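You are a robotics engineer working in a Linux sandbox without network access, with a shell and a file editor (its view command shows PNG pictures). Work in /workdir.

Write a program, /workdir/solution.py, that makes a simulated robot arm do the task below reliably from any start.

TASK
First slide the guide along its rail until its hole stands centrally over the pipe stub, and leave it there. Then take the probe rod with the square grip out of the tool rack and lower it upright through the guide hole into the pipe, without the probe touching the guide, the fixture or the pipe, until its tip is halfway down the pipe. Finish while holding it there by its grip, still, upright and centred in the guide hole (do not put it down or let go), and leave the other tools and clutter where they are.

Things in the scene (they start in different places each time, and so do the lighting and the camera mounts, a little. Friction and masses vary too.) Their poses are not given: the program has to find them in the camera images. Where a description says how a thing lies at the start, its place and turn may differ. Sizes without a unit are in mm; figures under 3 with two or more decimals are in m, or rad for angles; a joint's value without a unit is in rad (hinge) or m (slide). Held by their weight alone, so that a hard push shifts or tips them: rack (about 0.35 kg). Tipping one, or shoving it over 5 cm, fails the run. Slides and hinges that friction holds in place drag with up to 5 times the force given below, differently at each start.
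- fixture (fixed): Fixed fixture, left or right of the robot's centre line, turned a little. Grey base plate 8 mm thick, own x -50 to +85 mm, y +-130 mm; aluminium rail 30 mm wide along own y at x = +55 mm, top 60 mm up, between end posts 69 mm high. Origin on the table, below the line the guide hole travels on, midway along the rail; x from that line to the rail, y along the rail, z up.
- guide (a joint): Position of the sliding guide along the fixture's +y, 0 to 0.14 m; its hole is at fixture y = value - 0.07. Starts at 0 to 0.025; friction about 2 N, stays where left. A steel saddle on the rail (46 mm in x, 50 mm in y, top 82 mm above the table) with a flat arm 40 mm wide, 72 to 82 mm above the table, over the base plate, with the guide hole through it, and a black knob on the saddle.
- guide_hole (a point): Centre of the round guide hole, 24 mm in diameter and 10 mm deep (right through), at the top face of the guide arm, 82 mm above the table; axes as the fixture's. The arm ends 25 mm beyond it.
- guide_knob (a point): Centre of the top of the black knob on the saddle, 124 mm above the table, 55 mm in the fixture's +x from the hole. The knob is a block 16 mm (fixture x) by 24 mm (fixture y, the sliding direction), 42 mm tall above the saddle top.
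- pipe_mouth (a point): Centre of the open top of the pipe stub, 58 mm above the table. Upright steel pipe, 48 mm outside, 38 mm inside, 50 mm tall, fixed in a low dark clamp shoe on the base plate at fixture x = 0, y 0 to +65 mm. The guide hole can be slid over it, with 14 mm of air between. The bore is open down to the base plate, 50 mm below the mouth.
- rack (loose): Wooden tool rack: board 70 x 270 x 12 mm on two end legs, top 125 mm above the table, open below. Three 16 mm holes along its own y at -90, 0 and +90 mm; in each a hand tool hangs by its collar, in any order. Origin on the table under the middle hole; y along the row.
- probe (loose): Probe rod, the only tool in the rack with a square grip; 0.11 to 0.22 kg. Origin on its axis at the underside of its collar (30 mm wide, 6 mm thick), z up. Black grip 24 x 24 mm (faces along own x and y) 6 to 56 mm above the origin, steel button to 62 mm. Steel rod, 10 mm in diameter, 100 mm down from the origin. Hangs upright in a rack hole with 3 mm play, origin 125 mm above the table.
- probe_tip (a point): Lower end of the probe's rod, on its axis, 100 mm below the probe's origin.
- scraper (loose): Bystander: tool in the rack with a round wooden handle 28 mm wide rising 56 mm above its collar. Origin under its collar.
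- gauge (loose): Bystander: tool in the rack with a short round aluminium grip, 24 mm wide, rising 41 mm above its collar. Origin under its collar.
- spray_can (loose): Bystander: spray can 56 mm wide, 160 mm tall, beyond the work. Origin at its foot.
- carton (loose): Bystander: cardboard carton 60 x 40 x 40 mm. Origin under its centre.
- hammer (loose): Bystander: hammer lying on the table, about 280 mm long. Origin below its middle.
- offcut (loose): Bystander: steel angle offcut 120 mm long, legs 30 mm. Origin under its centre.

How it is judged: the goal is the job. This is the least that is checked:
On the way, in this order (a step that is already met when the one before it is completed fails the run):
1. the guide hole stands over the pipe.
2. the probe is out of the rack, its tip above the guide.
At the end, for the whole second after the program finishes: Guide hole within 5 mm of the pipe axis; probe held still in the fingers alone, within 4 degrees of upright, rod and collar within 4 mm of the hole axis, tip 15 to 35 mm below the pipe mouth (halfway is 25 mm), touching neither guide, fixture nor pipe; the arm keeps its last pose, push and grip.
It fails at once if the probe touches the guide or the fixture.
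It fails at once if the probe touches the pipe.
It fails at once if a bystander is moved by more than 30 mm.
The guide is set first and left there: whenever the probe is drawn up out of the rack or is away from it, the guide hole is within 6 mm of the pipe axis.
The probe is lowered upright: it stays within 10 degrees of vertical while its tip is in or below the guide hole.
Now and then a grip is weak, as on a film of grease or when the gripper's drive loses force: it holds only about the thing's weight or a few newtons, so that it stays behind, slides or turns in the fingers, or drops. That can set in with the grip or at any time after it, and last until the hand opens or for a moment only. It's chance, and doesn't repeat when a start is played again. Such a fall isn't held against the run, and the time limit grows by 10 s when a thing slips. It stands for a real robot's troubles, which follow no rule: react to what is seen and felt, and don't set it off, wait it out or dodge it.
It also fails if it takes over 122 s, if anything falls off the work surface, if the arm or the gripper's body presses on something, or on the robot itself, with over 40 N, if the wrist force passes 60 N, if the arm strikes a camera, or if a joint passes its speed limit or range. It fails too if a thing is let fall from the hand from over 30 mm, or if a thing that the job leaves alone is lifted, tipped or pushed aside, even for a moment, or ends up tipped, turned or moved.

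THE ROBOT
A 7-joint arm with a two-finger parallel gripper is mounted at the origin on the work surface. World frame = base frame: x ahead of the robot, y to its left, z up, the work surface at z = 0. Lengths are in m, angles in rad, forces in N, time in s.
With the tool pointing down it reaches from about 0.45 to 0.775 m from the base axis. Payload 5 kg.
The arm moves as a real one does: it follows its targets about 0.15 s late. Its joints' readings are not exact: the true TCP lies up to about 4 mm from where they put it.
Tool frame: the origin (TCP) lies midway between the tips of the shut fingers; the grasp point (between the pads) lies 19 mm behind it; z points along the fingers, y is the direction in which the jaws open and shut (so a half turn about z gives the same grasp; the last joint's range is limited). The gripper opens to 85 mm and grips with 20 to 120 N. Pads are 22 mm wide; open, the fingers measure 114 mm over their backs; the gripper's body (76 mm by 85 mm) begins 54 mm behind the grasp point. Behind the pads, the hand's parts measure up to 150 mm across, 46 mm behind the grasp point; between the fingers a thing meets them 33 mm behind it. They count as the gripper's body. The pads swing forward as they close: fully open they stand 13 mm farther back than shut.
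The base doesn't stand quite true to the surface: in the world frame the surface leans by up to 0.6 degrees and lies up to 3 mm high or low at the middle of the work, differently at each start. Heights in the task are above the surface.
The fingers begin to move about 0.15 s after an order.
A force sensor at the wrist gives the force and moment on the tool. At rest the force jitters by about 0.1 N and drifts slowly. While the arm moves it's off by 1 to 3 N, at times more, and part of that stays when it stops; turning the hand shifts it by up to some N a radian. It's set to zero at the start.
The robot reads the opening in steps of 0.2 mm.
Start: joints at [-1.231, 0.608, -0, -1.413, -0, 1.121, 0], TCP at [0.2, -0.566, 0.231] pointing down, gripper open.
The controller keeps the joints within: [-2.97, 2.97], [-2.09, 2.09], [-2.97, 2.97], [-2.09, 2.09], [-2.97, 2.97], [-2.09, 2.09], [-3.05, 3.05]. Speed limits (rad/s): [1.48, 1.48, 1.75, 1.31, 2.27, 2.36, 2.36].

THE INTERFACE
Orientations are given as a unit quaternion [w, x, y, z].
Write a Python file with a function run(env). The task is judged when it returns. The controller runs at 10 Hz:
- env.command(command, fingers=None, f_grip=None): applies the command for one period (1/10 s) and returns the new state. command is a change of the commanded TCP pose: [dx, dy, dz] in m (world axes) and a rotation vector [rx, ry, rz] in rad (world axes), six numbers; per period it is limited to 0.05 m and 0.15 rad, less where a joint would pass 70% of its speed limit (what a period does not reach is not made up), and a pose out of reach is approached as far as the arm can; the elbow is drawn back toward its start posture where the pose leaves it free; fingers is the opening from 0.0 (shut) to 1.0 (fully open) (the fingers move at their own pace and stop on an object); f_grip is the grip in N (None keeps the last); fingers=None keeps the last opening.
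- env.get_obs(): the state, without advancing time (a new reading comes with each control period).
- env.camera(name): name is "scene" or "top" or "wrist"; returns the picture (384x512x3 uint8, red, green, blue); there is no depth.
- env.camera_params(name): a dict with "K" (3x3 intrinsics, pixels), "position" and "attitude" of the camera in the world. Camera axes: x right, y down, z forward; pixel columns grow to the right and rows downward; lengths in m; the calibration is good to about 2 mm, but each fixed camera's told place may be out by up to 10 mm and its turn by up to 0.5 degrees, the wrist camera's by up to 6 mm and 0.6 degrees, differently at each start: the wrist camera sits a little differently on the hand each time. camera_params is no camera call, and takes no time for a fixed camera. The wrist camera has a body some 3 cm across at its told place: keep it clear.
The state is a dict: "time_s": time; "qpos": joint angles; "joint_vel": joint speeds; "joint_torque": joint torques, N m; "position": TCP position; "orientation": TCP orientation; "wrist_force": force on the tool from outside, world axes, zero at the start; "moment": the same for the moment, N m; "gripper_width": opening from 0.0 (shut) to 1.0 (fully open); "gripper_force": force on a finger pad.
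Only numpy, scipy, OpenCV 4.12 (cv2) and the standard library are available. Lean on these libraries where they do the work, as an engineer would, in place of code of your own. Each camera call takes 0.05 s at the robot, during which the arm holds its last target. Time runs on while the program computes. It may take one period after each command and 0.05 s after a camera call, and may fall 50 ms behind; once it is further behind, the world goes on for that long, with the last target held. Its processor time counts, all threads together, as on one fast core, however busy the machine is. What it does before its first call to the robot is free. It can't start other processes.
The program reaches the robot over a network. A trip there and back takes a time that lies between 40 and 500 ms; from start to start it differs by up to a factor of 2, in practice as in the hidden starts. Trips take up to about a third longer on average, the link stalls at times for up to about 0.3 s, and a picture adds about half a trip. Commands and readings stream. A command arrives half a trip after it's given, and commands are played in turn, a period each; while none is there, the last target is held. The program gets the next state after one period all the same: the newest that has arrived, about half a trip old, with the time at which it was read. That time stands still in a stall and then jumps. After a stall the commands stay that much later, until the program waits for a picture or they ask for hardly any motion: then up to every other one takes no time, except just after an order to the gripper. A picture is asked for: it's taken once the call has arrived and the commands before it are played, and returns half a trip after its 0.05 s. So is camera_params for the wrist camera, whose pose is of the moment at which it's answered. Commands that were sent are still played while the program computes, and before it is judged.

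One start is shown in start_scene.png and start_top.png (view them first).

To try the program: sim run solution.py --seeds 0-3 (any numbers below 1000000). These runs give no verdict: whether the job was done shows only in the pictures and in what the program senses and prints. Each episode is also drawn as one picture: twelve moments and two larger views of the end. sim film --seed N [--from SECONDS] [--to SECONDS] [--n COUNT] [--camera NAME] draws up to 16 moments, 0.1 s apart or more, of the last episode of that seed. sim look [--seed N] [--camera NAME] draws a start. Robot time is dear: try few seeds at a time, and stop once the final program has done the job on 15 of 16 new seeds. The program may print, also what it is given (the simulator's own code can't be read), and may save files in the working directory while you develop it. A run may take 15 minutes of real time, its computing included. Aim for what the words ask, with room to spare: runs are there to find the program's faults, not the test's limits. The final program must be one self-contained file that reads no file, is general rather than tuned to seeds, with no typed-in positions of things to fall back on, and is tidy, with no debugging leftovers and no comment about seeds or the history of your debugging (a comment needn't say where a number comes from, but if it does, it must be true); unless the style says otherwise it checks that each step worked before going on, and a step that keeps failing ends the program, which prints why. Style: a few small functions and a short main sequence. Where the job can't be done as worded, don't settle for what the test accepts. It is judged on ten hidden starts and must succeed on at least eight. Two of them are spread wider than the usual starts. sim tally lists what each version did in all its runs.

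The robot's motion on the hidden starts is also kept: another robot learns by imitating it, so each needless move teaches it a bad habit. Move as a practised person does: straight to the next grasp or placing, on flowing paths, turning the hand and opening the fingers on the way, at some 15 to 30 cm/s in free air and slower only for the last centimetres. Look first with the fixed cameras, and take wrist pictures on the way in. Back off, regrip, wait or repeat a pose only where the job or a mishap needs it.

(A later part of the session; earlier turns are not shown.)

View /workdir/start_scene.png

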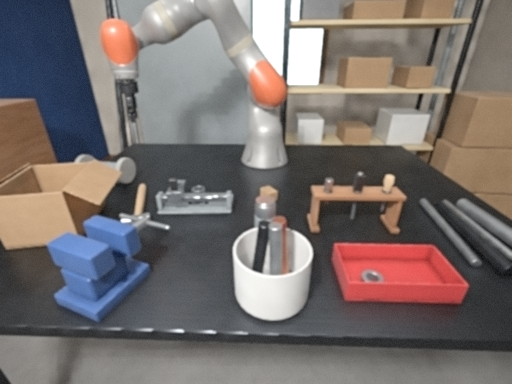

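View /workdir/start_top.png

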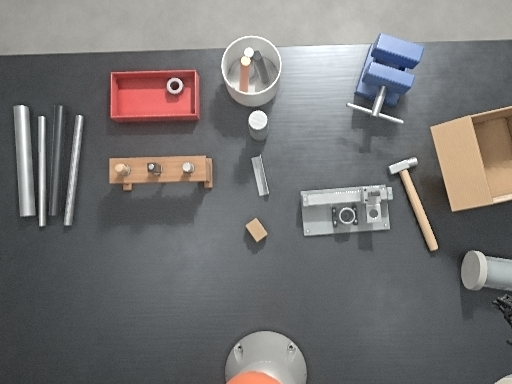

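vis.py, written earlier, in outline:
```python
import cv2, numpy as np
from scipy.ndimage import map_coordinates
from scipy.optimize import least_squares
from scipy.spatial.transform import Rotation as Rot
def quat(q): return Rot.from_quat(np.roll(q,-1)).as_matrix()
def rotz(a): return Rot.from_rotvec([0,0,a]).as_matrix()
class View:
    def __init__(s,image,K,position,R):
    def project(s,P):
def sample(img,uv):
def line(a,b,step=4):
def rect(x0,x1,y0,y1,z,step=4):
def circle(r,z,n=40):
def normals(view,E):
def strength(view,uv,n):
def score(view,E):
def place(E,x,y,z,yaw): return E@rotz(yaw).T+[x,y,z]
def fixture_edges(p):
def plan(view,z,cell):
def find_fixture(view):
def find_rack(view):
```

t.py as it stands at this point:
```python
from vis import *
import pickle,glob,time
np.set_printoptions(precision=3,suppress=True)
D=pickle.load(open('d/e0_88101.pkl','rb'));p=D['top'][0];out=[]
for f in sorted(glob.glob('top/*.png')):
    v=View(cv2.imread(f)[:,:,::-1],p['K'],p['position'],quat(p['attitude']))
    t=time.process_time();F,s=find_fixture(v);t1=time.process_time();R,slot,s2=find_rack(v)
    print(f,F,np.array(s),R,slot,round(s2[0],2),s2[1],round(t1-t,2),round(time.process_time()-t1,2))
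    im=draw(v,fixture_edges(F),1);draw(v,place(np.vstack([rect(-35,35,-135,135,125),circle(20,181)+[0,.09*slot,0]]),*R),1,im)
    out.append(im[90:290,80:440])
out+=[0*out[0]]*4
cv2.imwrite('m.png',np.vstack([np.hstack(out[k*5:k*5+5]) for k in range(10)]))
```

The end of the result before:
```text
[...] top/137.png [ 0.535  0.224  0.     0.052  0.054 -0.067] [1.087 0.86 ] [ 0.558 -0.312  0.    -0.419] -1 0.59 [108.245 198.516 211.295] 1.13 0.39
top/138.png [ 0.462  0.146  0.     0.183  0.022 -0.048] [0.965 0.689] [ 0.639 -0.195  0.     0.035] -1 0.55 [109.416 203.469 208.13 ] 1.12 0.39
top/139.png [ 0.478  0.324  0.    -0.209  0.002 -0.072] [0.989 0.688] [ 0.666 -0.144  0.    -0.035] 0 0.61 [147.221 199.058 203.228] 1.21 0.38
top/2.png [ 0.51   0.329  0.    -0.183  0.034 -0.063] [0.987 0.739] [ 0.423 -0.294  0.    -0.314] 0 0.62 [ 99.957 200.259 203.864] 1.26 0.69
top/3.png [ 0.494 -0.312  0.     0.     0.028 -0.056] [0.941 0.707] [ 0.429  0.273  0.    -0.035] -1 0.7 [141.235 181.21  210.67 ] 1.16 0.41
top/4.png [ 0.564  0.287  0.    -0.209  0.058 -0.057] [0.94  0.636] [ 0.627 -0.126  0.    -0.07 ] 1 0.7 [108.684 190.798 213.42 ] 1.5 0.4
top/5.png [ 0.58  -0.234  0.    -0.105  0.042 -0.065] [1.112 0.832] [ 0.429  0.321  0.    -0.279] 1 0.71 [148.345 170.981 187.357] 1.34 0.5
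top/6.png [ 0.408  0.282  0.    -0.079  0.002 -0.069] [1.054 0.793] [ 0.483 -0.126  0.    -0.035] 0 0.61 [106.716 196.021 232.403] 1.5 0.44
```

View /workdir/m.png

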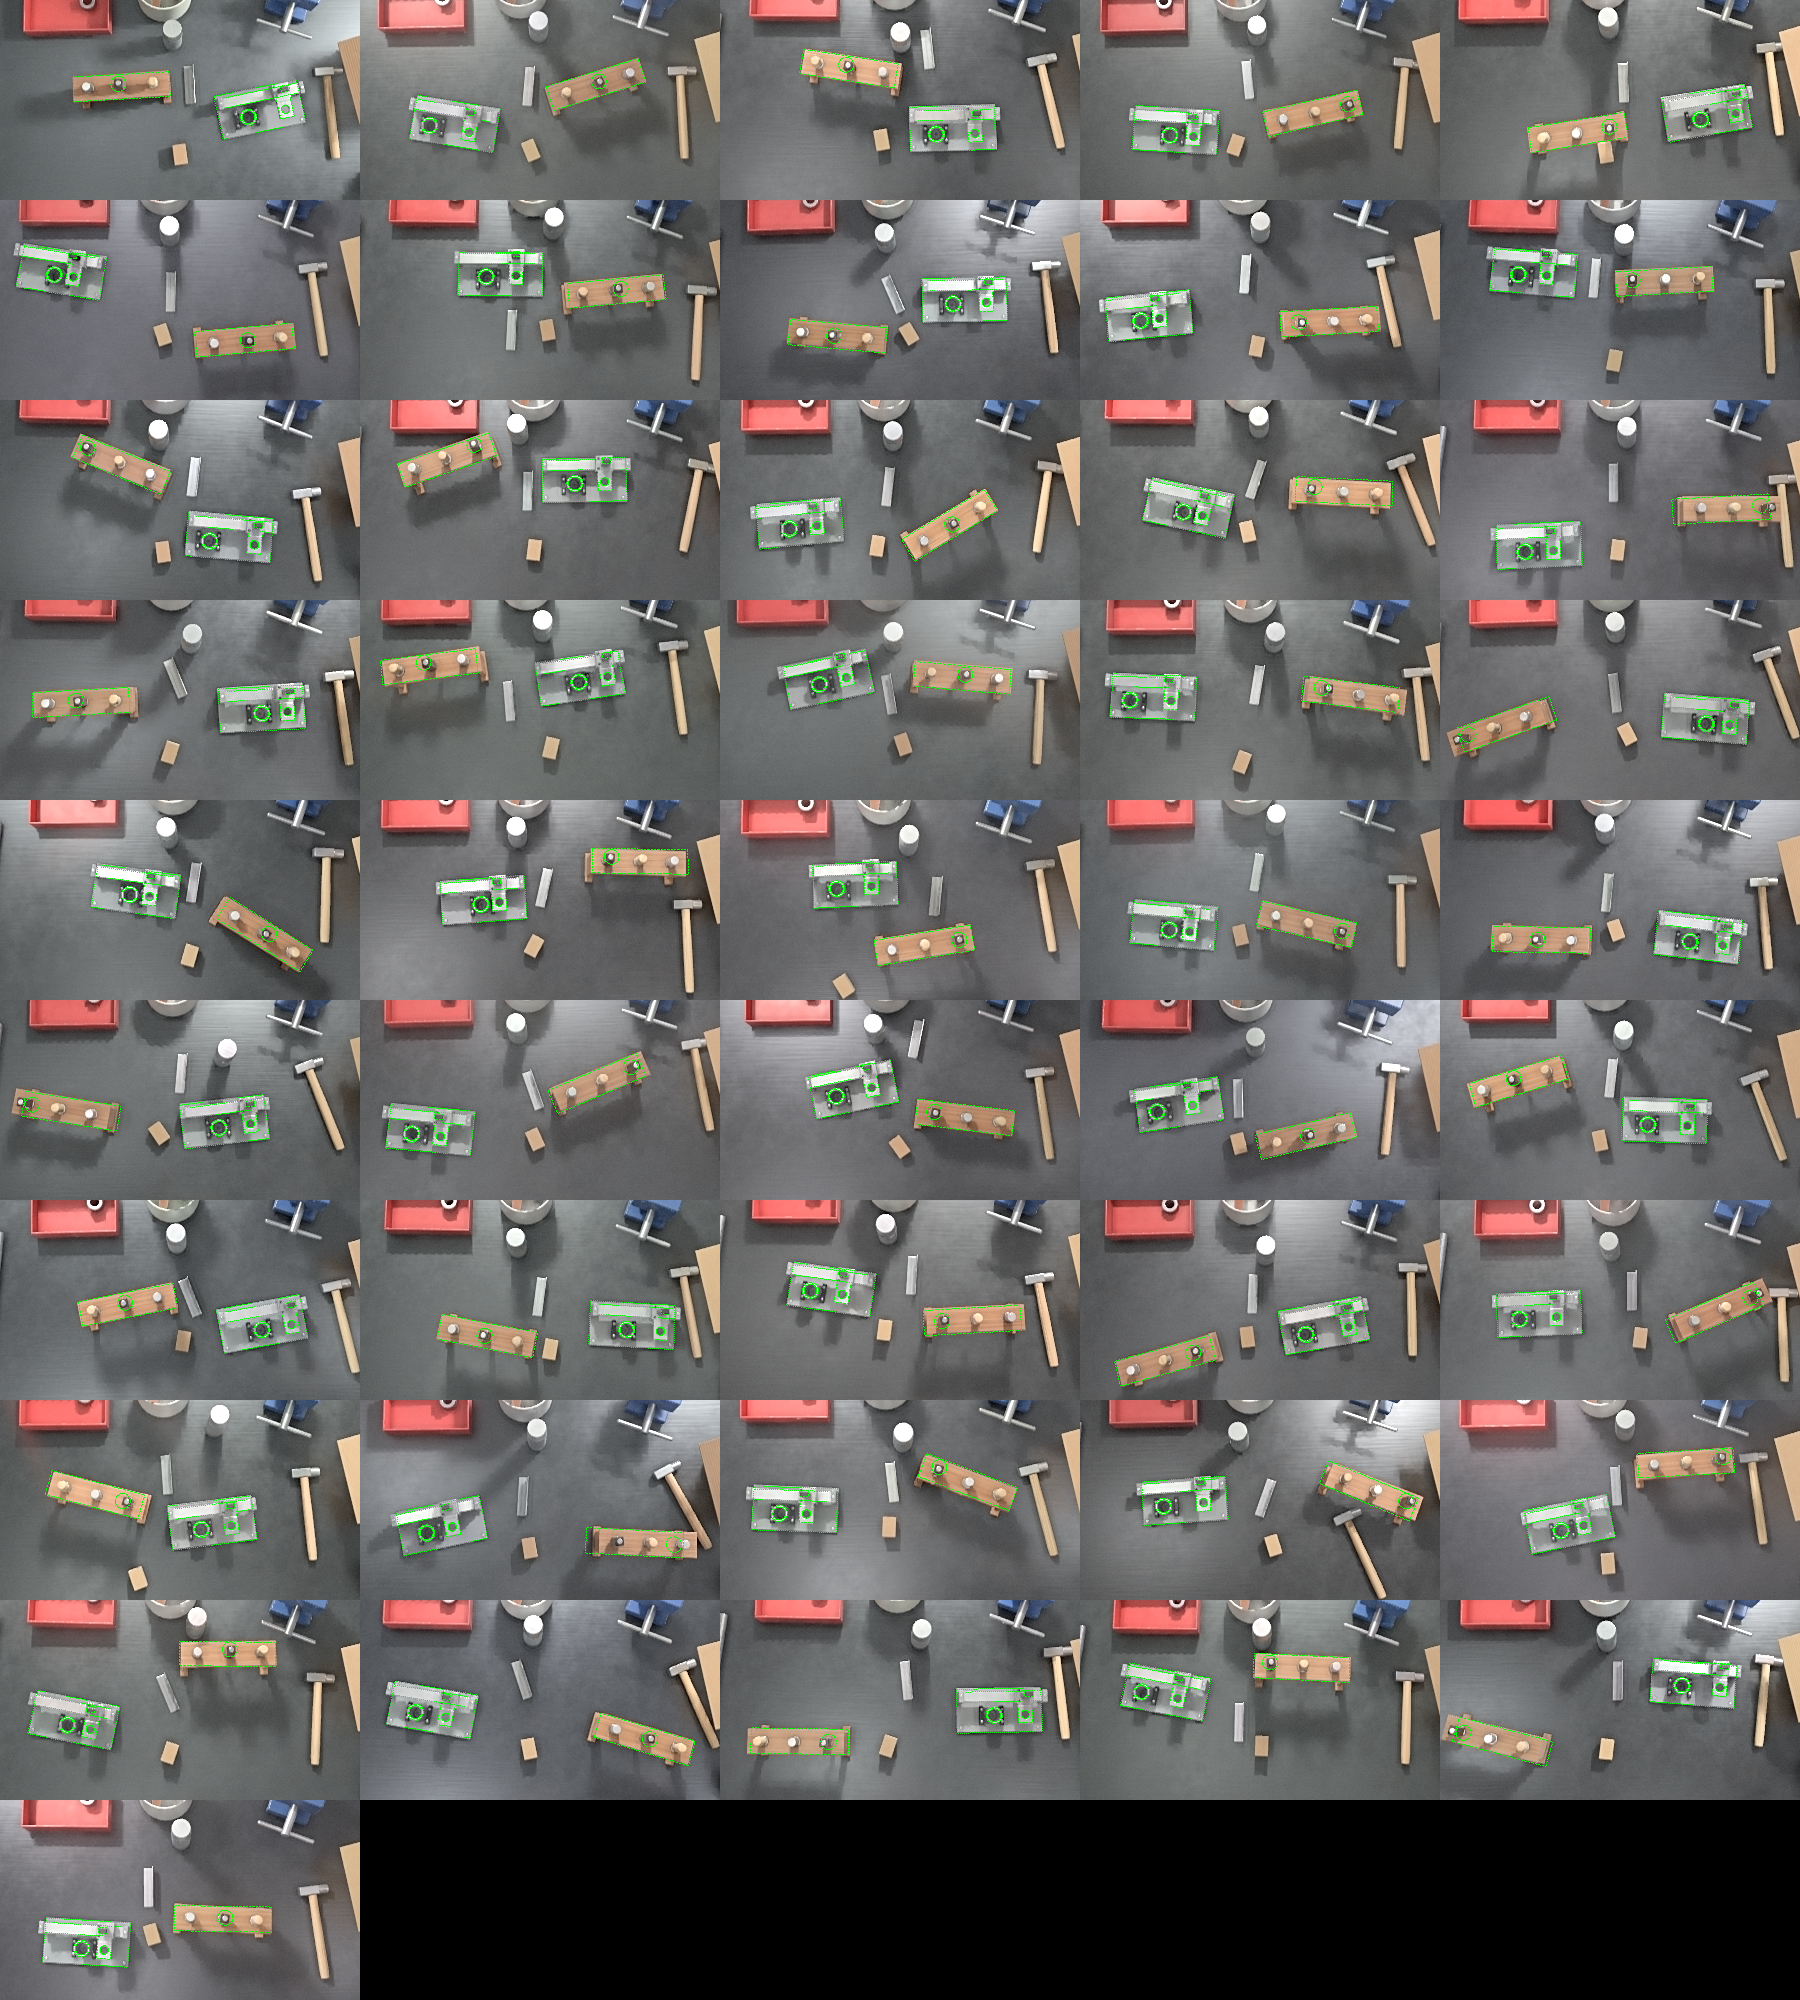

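```bash
cd /workdir; cat > mot.py <<'E'
def down(yaw): return rotz(yaw)@np.diag([1.,-1,-1])
class Arm:
    def __init__(s,env): s.env=env; s.obs=env.get_obs(); s.sync(); s.log=[]; s.shots=[]
    def sync(s): s.p=s.obs['position'].copy(); s.R=quat(s.obs['orientation'])
    def step(s,p,R,**k):
        s.obs=s.env.command([*(p-s.p),*Rot.from_matrix(R@s.R.T).as_rotvec()],**k); s.p,s.R=p,R; s.log.append((p,s.obs))
    def move(s,p,yaw,v=.2,**k):
        p0,R0=s.p,s.R; w=Rot.from_matrix(down(yaw)@R0.T).as_rotvec()
        n=int(max(np.linalg.norm(p-p0)/v,np.linalg.norm(w)/.7,.6)*10)+1
        for i in range(1,n+1):
            u=.5-.5*np.cos(np.pi*i/n); s.step(p0+(p-p0)*u,Rot.from_rotvec(w*u).as_matrix()@R0,**k)
    def wait(s,n,**k):
        for i in range(n): s.step(s.p,s.R,**k)
    def look(s,name,tag=''):
        im=s.env.camera(name);c=s.env.camera_params(name);s.obs=s.env.get_obs()
        s.shots.append((tag,im,c,s.obs,s.p,s.R)); return View(im,c['K'],c['position'],quat(c['attitude']))
E
cat vis.py mot.py > e1.py; cat >> e1.py <<'E'
import pickle
def run(env):
    a=Arm(env); a.look('wrist','start'); v=a.look('top','top'); F,_=find_fixture(v); Rk,slot,_=find_rack(v); print(F,Rk,slot)
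    fx=lambda *p:place(np.array(p),*F[:4])
    a.move(fx(.03,-.02,.23),F[3],fingers=.6); a.wait(4); a.look('wrist','f1')
    a.move(fx(.055,F[5],.17),F[3]); a.wait(4); a.look('wrist','f2')
    a.move(fx(.0,0,.23),F[3]+1.2,fingers=24/85); a.wait(4); a.look('wrist','f3')
    a.move(fx(.0,0,.23),F[3]-1.2); a.wait(4); a.look('wrist','f4')
    a.move(place(np.array([0,.09*slot,.24]),*Rk),Rk[3],fingers=.6); a.wait(4); a.look('wrist','r1')
    a.move(place(np.array([0,.09*slot,.21]),*Rk),Rk[3]); a.wait(4); a.look('wrist','r2')
    pickle.dump((F,Rk,slot,a.shots,a.log),open('d/e1_%d.pkl'%int(F[0]*1e4),'wb'))
E
sim run e1.py --seeds 1-2; ls d
cat > t.py <<'E'
from vis import *
import pickle,glob
np.set_printoptions(precision=4,suppress=True,linewidth=150)
out=[]
for f in sorted(glob.glob('d/e1_*')):
    F,Rk,slot,shots,log=pickle.load(open(f,'rb'))
    for tag,im,c,o,p,R in shots:
        if tag=='top':continue
        Rt=quat(o['orientation']);print(tag,o['time_s'],Rt.T@(c['position']-o['position']),Rot.from_matrix(Rt.T@quat(c['attitude'])).as_rotvec(),o['position']-p,o['gripper_width'],o['wrist_force'],c['K'][[0,0,1],[0,2,2]])
        if tag!='start':out.append(im[:,:,::-1])
cv2.imwrite('m.png',np.vstack([np.hstack(out[k*3:k*3+3]) for k in range(4)]))
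E
python3 t.py
```

View /workdir/m.png

```text
seed 1: ran (20.5 s, 0.61 s of it while the program computed)
  peaks (forces smoothed over 0.04 s; joint_speed as a share of its limit): {'wrist_N': 1.13, 'joint_speed': 0.42}
  printed:
    [ 0.49874731 -0.25519624  0.          0.18325957  0.048      -0.058     ] [0.579      0.156      0.         0.03490659] 0
seed 2: ran (24.16 s, 0.77 s of it while the program computed)
  peaks (forces smoothed over 0.04 s; joint_speed as a share of its limit): {'wrist_N': 3.25, 'joint_speed': 0.5}
  printed:
    [ 0.50836836  0.30844322  0.         -0.15707963  0.036      -0.06      ] [ 0.444     -0.321      0.        -0.2443461] 0
seed 1 drawn, picture: /workdir/pics/film_3_1.png
seed 2 drawn, picture: /workdir/pics/film_3_2.png
2 run
e0_88101.pkl
e1_4987.pkl
e1_5083.pkl
start 0.525 [ 0.0709 -0.017  -0.1429] [-0.2224 -0.2229  1.5585] [ 0. -0.  0.] 0.9989461358313818 [ 0.1167  0.0203 -0.0083] [274.8679 255.9305 188.5473]
f1 4.925 [ 0.0709 -0.017  -0.1429] [-0.2223 -0.2229  1.5585] [-0. -0.  0.] 0.6007025761124122 [-0.0225  0.9388 -0.052 ] [274.8679 255.9305 188.5473]
f2 6.7 [ 0.0709 -0.017  -0.1429] [-0.2223 -0.2229  1.5586] [-0. -0.  0.] 0.6007025761124122 [0.0291 1.0534 0.1371] [274.8679 255.9305 188.5473]
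f3 9.575 [ 0.0709 -0.017  -0.1429] [-0.2223 -0.2229  1.5585] [-0. -0.  0.] 0.2825526932084309 [-0.3761  1.2839  0.068 ] [274.8679 255.9305 188.5473]
f4 14.1417 [ 0.0709 -0.017  -0.1429] [-0.2224 -0.2229  1.5585] [-0. -0.  0.] 0.2825526932084309 [0.2086 0.2515 0.1122] [274.8679 255.9305 188.5473]
r1 17.3167 [ 0.0709 -0.017  -0.1429] [-0.2224 -0.2229  1.5585] [ 0. -0.  0.] 0.6007025761124122 [0.1666 0.7078 0.1633] [274.8679 255.9305 188.5473]
r2 19.0833 [ 0.0709 -0.017  -0.1429] [-0.2223 -0.2229  1.5585] [-0.  0.  0.] 0.6007025761124122 [0.2172 0.8315 0.2048] [274.8679 255.9305 188.5473]
start 0.5333 [ 0.0709 -0.017  -0.1429] [-0.2224 -0.2229  1.5585] [-0. -0.  0.] 0.9989461358313818 [ 0.0671 -0.0316  0.0441] [274.8679 255.9305 188.5473]
f1 7.3583 [ 0.0709 -0.017  -0.1429] [-0.2223 -0.2229  1.5585] [-0. -0. -0.] 0.6007025761124122 [-0.0187  0.0723 -0.0523] [274.8679 255.9305 188.5473]
f2 9.1083 [ 0.0709 -0.017  -0.1429] [-0.2223 -0.2229  1.5585] [-0. -0. -0.] 0.6007025761124122 [-0.0274  0.1252 -0.011 ] [274.8679 255.9305 188.5473]
f3 11.975 [ 0.0709 -0.017  -0.1429] [-0.2223 -0.2229  1.5586] [-0. -0. -0.] 0.2825526932084309 [-0.0949  0.0151  0.102 ] [274.8679 255.9305 188.5473]
f4 16.5583 [ 0.0709 -0.017  -0.1429] [-0.2224 -0.2229  1.5585] [ 0. -0.  0.] 0.2825526932084309 [0.0327 0.0232 0.0726] [274.8679 255.9305 188.5473]
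r1 20.9833 [ 0.0709 -0.017  -0.1429] [-0.2224 -0.2229  1.5585] [-0. -0.  0.] 0.6007025761124122 [ 0.0672  0.1123 -0.1655] [274.8679 255.9305 188.5473]
r2 22.7417 [ 0.0709 -0.017  -0.1429] [-0.2224 -0.2229  1.5586] [-0. -0.  0.] 0.6007025761124122 [0.0774 0.0784 0.2008] [274.8679 255.9305 188.5473]
```

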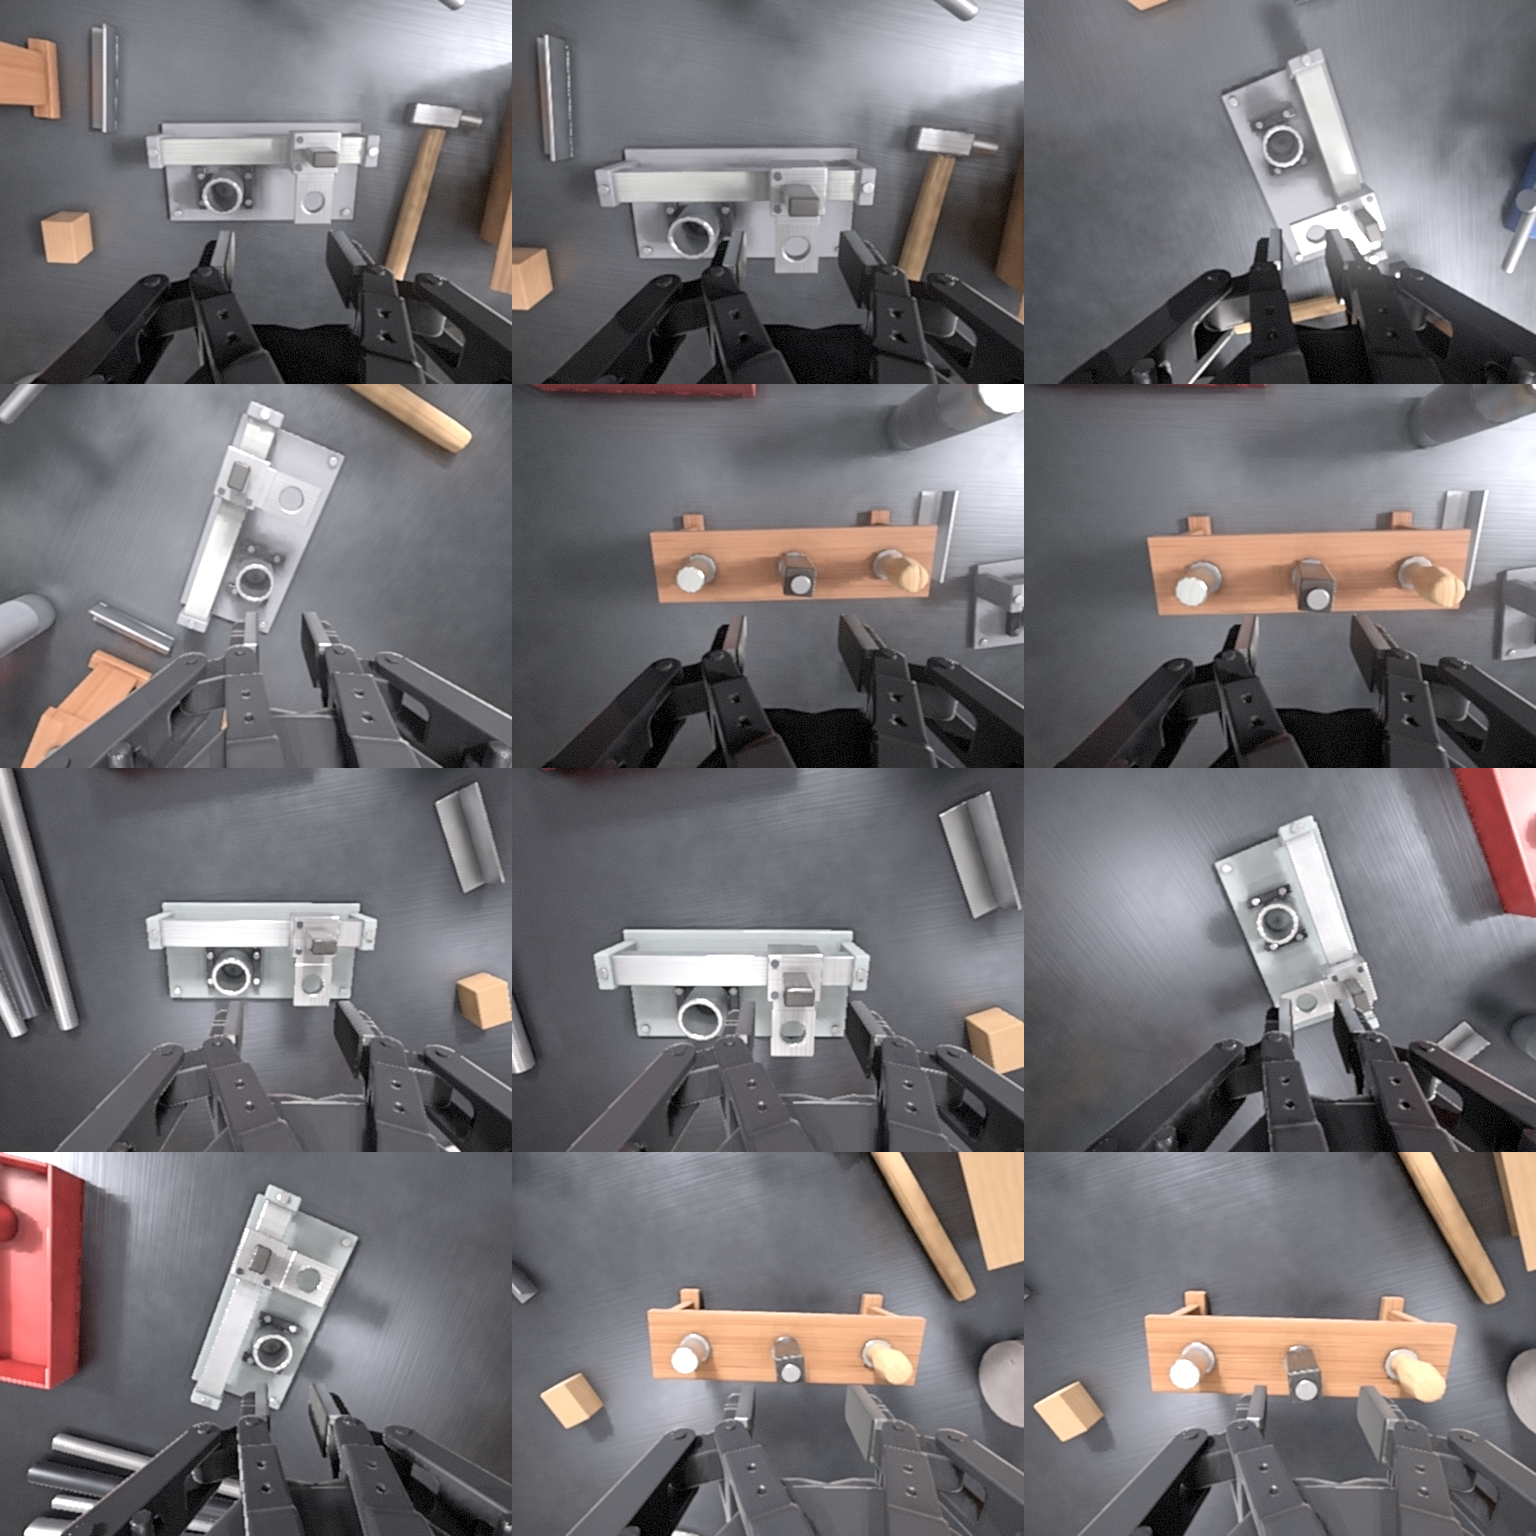

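```bash
cd /workdir; cat > t2.py <<'E'
from vis import *
import pickle,glob
np.set_printoptions(precision=4,suppress=True,linewidth=170)
def find_edges(view,uv,n,reach):
    d=np.arange(-reach,reach+.01,.5)
    s=strength(view,uv[:,None]+n[:,None]*d[:,None],n[:,None])
    peak=(s[:,1:-1]>=s[:,:-2])&(s[:,1:-1]>s[:,2:])
    w=np.where(peak,s[:,1:-1]*np.exp(-.5*(d[1:-1]/reach*1.5)**2),0);k=w.argmax(1)+1;i=np.arange(len(k))
    a,b,c=s[i,k-1],s[i,k],s[i,k+1]
    off=d[k]+.25*(a-c)/np.minimum(a-2*b+c,-1e-6)
    ok=(w.max(1)>4)
    return uv+n*np.where(ok,off,0)[:,None],ok*b/(b+10)
def proj(v,P,c):
    R=v.R@Rot.from_rotvec(c[3:6]).as_matrix();pos=v.position+v.Rt@c[:3]
    x=(P-pos)@R;x=x[...,:2]/x[...,2:];x=x*(1+c[6]+c[7]*(x**2).sum(-1,keepdims=True))
    return x*v.K[0,0]+v.K[:2,2]
BOARD=rect(-35,35,-135,135,125)
def fe(p):
    E=np.vstack([PLATE,PIPE+[0,p[4],0],GUIDE+[0,p[5],0]])
    return E@(Rot.from_rotvec([p[6],p[7],0]).as_matrix()@rotz(p[3])).T+p[:3]
if __name__=='__main__':
  out=[]
  for f in sorted(glob.glob('d/e1_*')):
    F,Rk,slot,shots,log=pickle.load(open(f,'rb'));V=[]
    for tag,im,c,o,p,R in shots:
        if tag[0]=='f': v=View(im,c['K'],c['position'],quat(c['attitude']));v.Rt=quat(o['orientation']);V.append(v)
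    obs=[]
    for v in V:
        g=np.mgrid[-24:25:2,-24:25:2,0:1].reshape(3,-1).T*MM
        s=score(v,fixture_edges(F)[None]+g[:,None,None]);p=np.r_[F,0,0,0];p[:3]+=g[s.argmax()]
        for reach in (5,3,2,2):
            c=np.zeros(8);c[7]=p[8]
            uv=proj(v,fe(p),c);t=uv[:,1]-uv[:,0];t/=np.linalg.norm(t,axis=1,keepdims=True);n=t[:,::-1]*[1,-1]
            m,w=find_edges(v,uv[:,0],n,reach)
            def res(p):
                c[7]=p[8];return np.r_[w*((proj(v,fe(p)[:,0],c)-m)*n).sum(1),p[6:8]/.03,p[8]/.1]
            r=least_squares(res,p,loss='cauchy',f_scale=.4,x_scale=.01);p=r.x
        print(p,np.median(abs(r.fun)));obs.append((m,n,w))
    def res(x): return np.concatenate([w*((proj(v,fe(x)[:,0],x[8:])-m)*n).sum(1) for v,(m,n,w) in zip(V,obs)]+[x[8:11]/.01])
    r=least_squares(res,np.r_[p[:8],np.zeros(8)],loss='cauchy',f_scale=.4,x_scale=.01);print('joint',r.x[:8],'\ncam',r.x[8:],np.median(abs(r.fun)))
    pickle.dump(r.x,open(f.replace('e1_','cal_'),'wb'))
    for v in V[:2]:
        im=cv2.resize(v.image[:,:,::-1].astype(np.uint8),None,fx=3,fy=3,interpolation=cv2.INTER_CUBIC)
        for p in proj(v,fe(r.x)[:,0],r.x[8:]): cv2.circle(im,tuple(int(round(q)) for q in (p+.5)*3-.5),1,(0,0,255),-1)
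        out.append(im[330:950,230:1180])
  cv2.imwrite('m.png',np.vstack([np.hstack(out[k*2:k*2+2]) for k in range(2)]))
E
python3 t2.py
```

View /workdir/m.png

```text
[ 0.4984 -0.2653 -0.0019  0.1922  0.0477 -0.0585 -0.0093  0.0177  0.0184] 0.14426709010406508
[ 0.499  -0.2658 -0.0004  0.1911  0.0483 -0.0573 -0.0017  0.0177 -0.0024] 0.16729367882949686
[ 0.498  -0.2721 -0.0036  0.1898  0.0478 -0.0579 -0.0147  0.0134  0.031 ] 0.1329524031145157
[ 0.5047 -0.2638 -0.0027  0.1878  0.0488 -0.0574  0.0048  0.0103  0.0195] 0.10731651748009391
joint [ 0.5029 -0.2692 -0.0026  0.1856  0.0485 -0.0573 -0.003   0.0111] 
cam [0.0018 0.0032 0.     0.0051 0.0027 0.005  0.0011 0.0132] 0.1309038918659372
[ 0.4909  0.3028  0.0015 -0.1568  0.0356 -0.0587 -0.0102 -0.0019 -0.0375] 0.2722637547526438
[ 0.4918  0.3029  0.0033 -0.1563  0.0351 -0.0585 -0.0037  0.0023 -0.0444] 0.3025689060531337
[ 0.4945  0.2985  0.0001 -0.1592  0.0371 -0.0571  0.007  -0.0032 -0.0064] 0.15852620630781328
[ 0.4923  0.308   0.0007 -0.1606  0.0351 -0.0595 -0.0077  0.0059 -0.0097] 0.19418775577250966
joint [ 0.4951  0.3036  0.0021 -0.1564  0.036  -0.058  -0.0009 -0.0015] 
cam [ 0.0028 -0.0013  0.      0.0028 -0.0013 -0.0034 -0.0042 -0.018 ] 0.24080738758291403
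```

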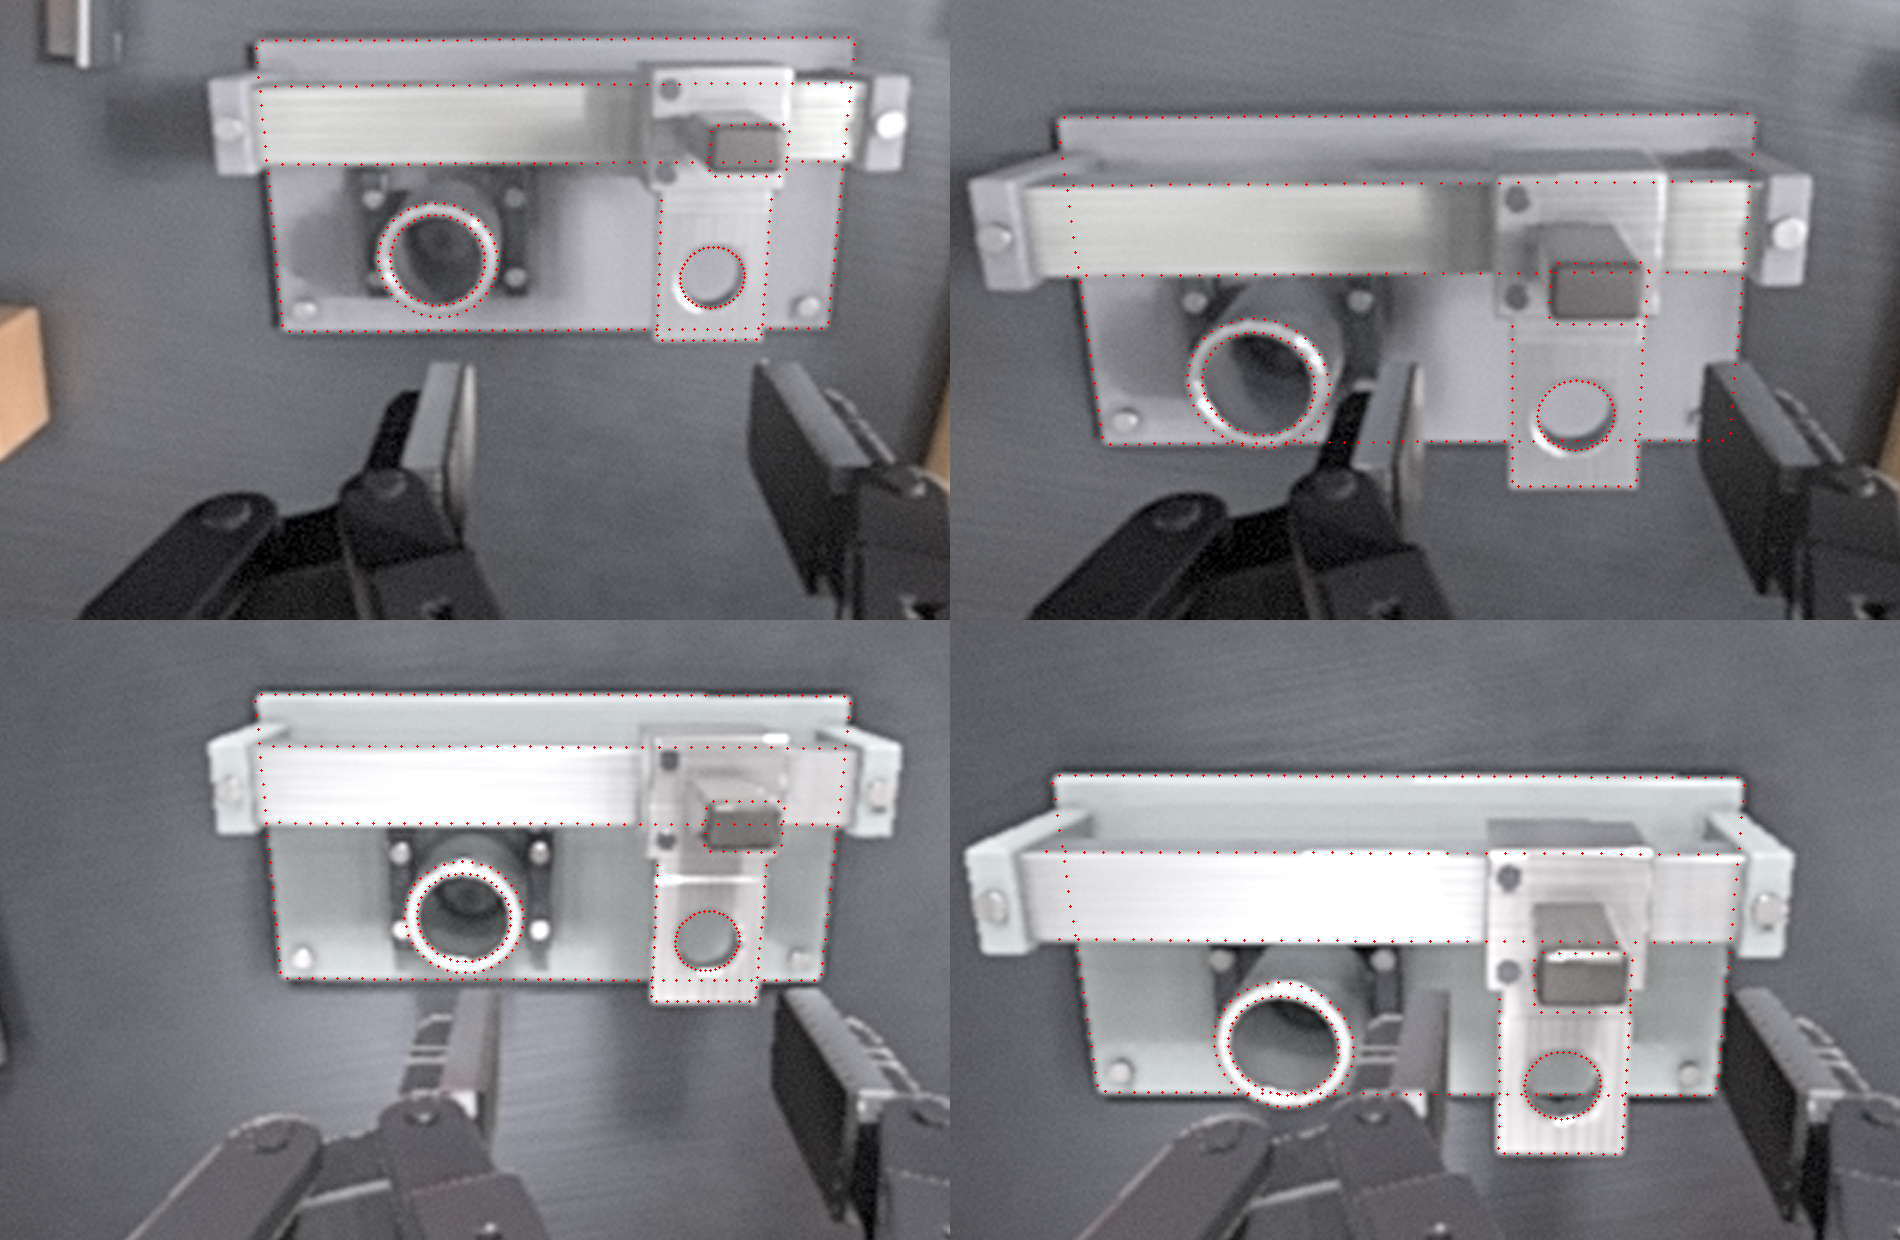

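```bash
cd /workdir; cat > t.py <<'E'
import pickle,glob,cv2,numpy as np
out=[]
for f in sorted(glob.glob('d/e1_*')):
    F,Rk,slot,shots,log=pickle.load(open(f,'rb'))
    for tag,im,c,o,p,R in shots:
        if tag[0]=='r': out.append(cv2.resize(im[155:260,240:330,::-1],None,fx=5,fy=5,interpolation=cv2.INTER_CUBIC))
cv2.imwrite('m.png',np.hstack(out))
E
python3 t.py
```

View /workdir/m.png

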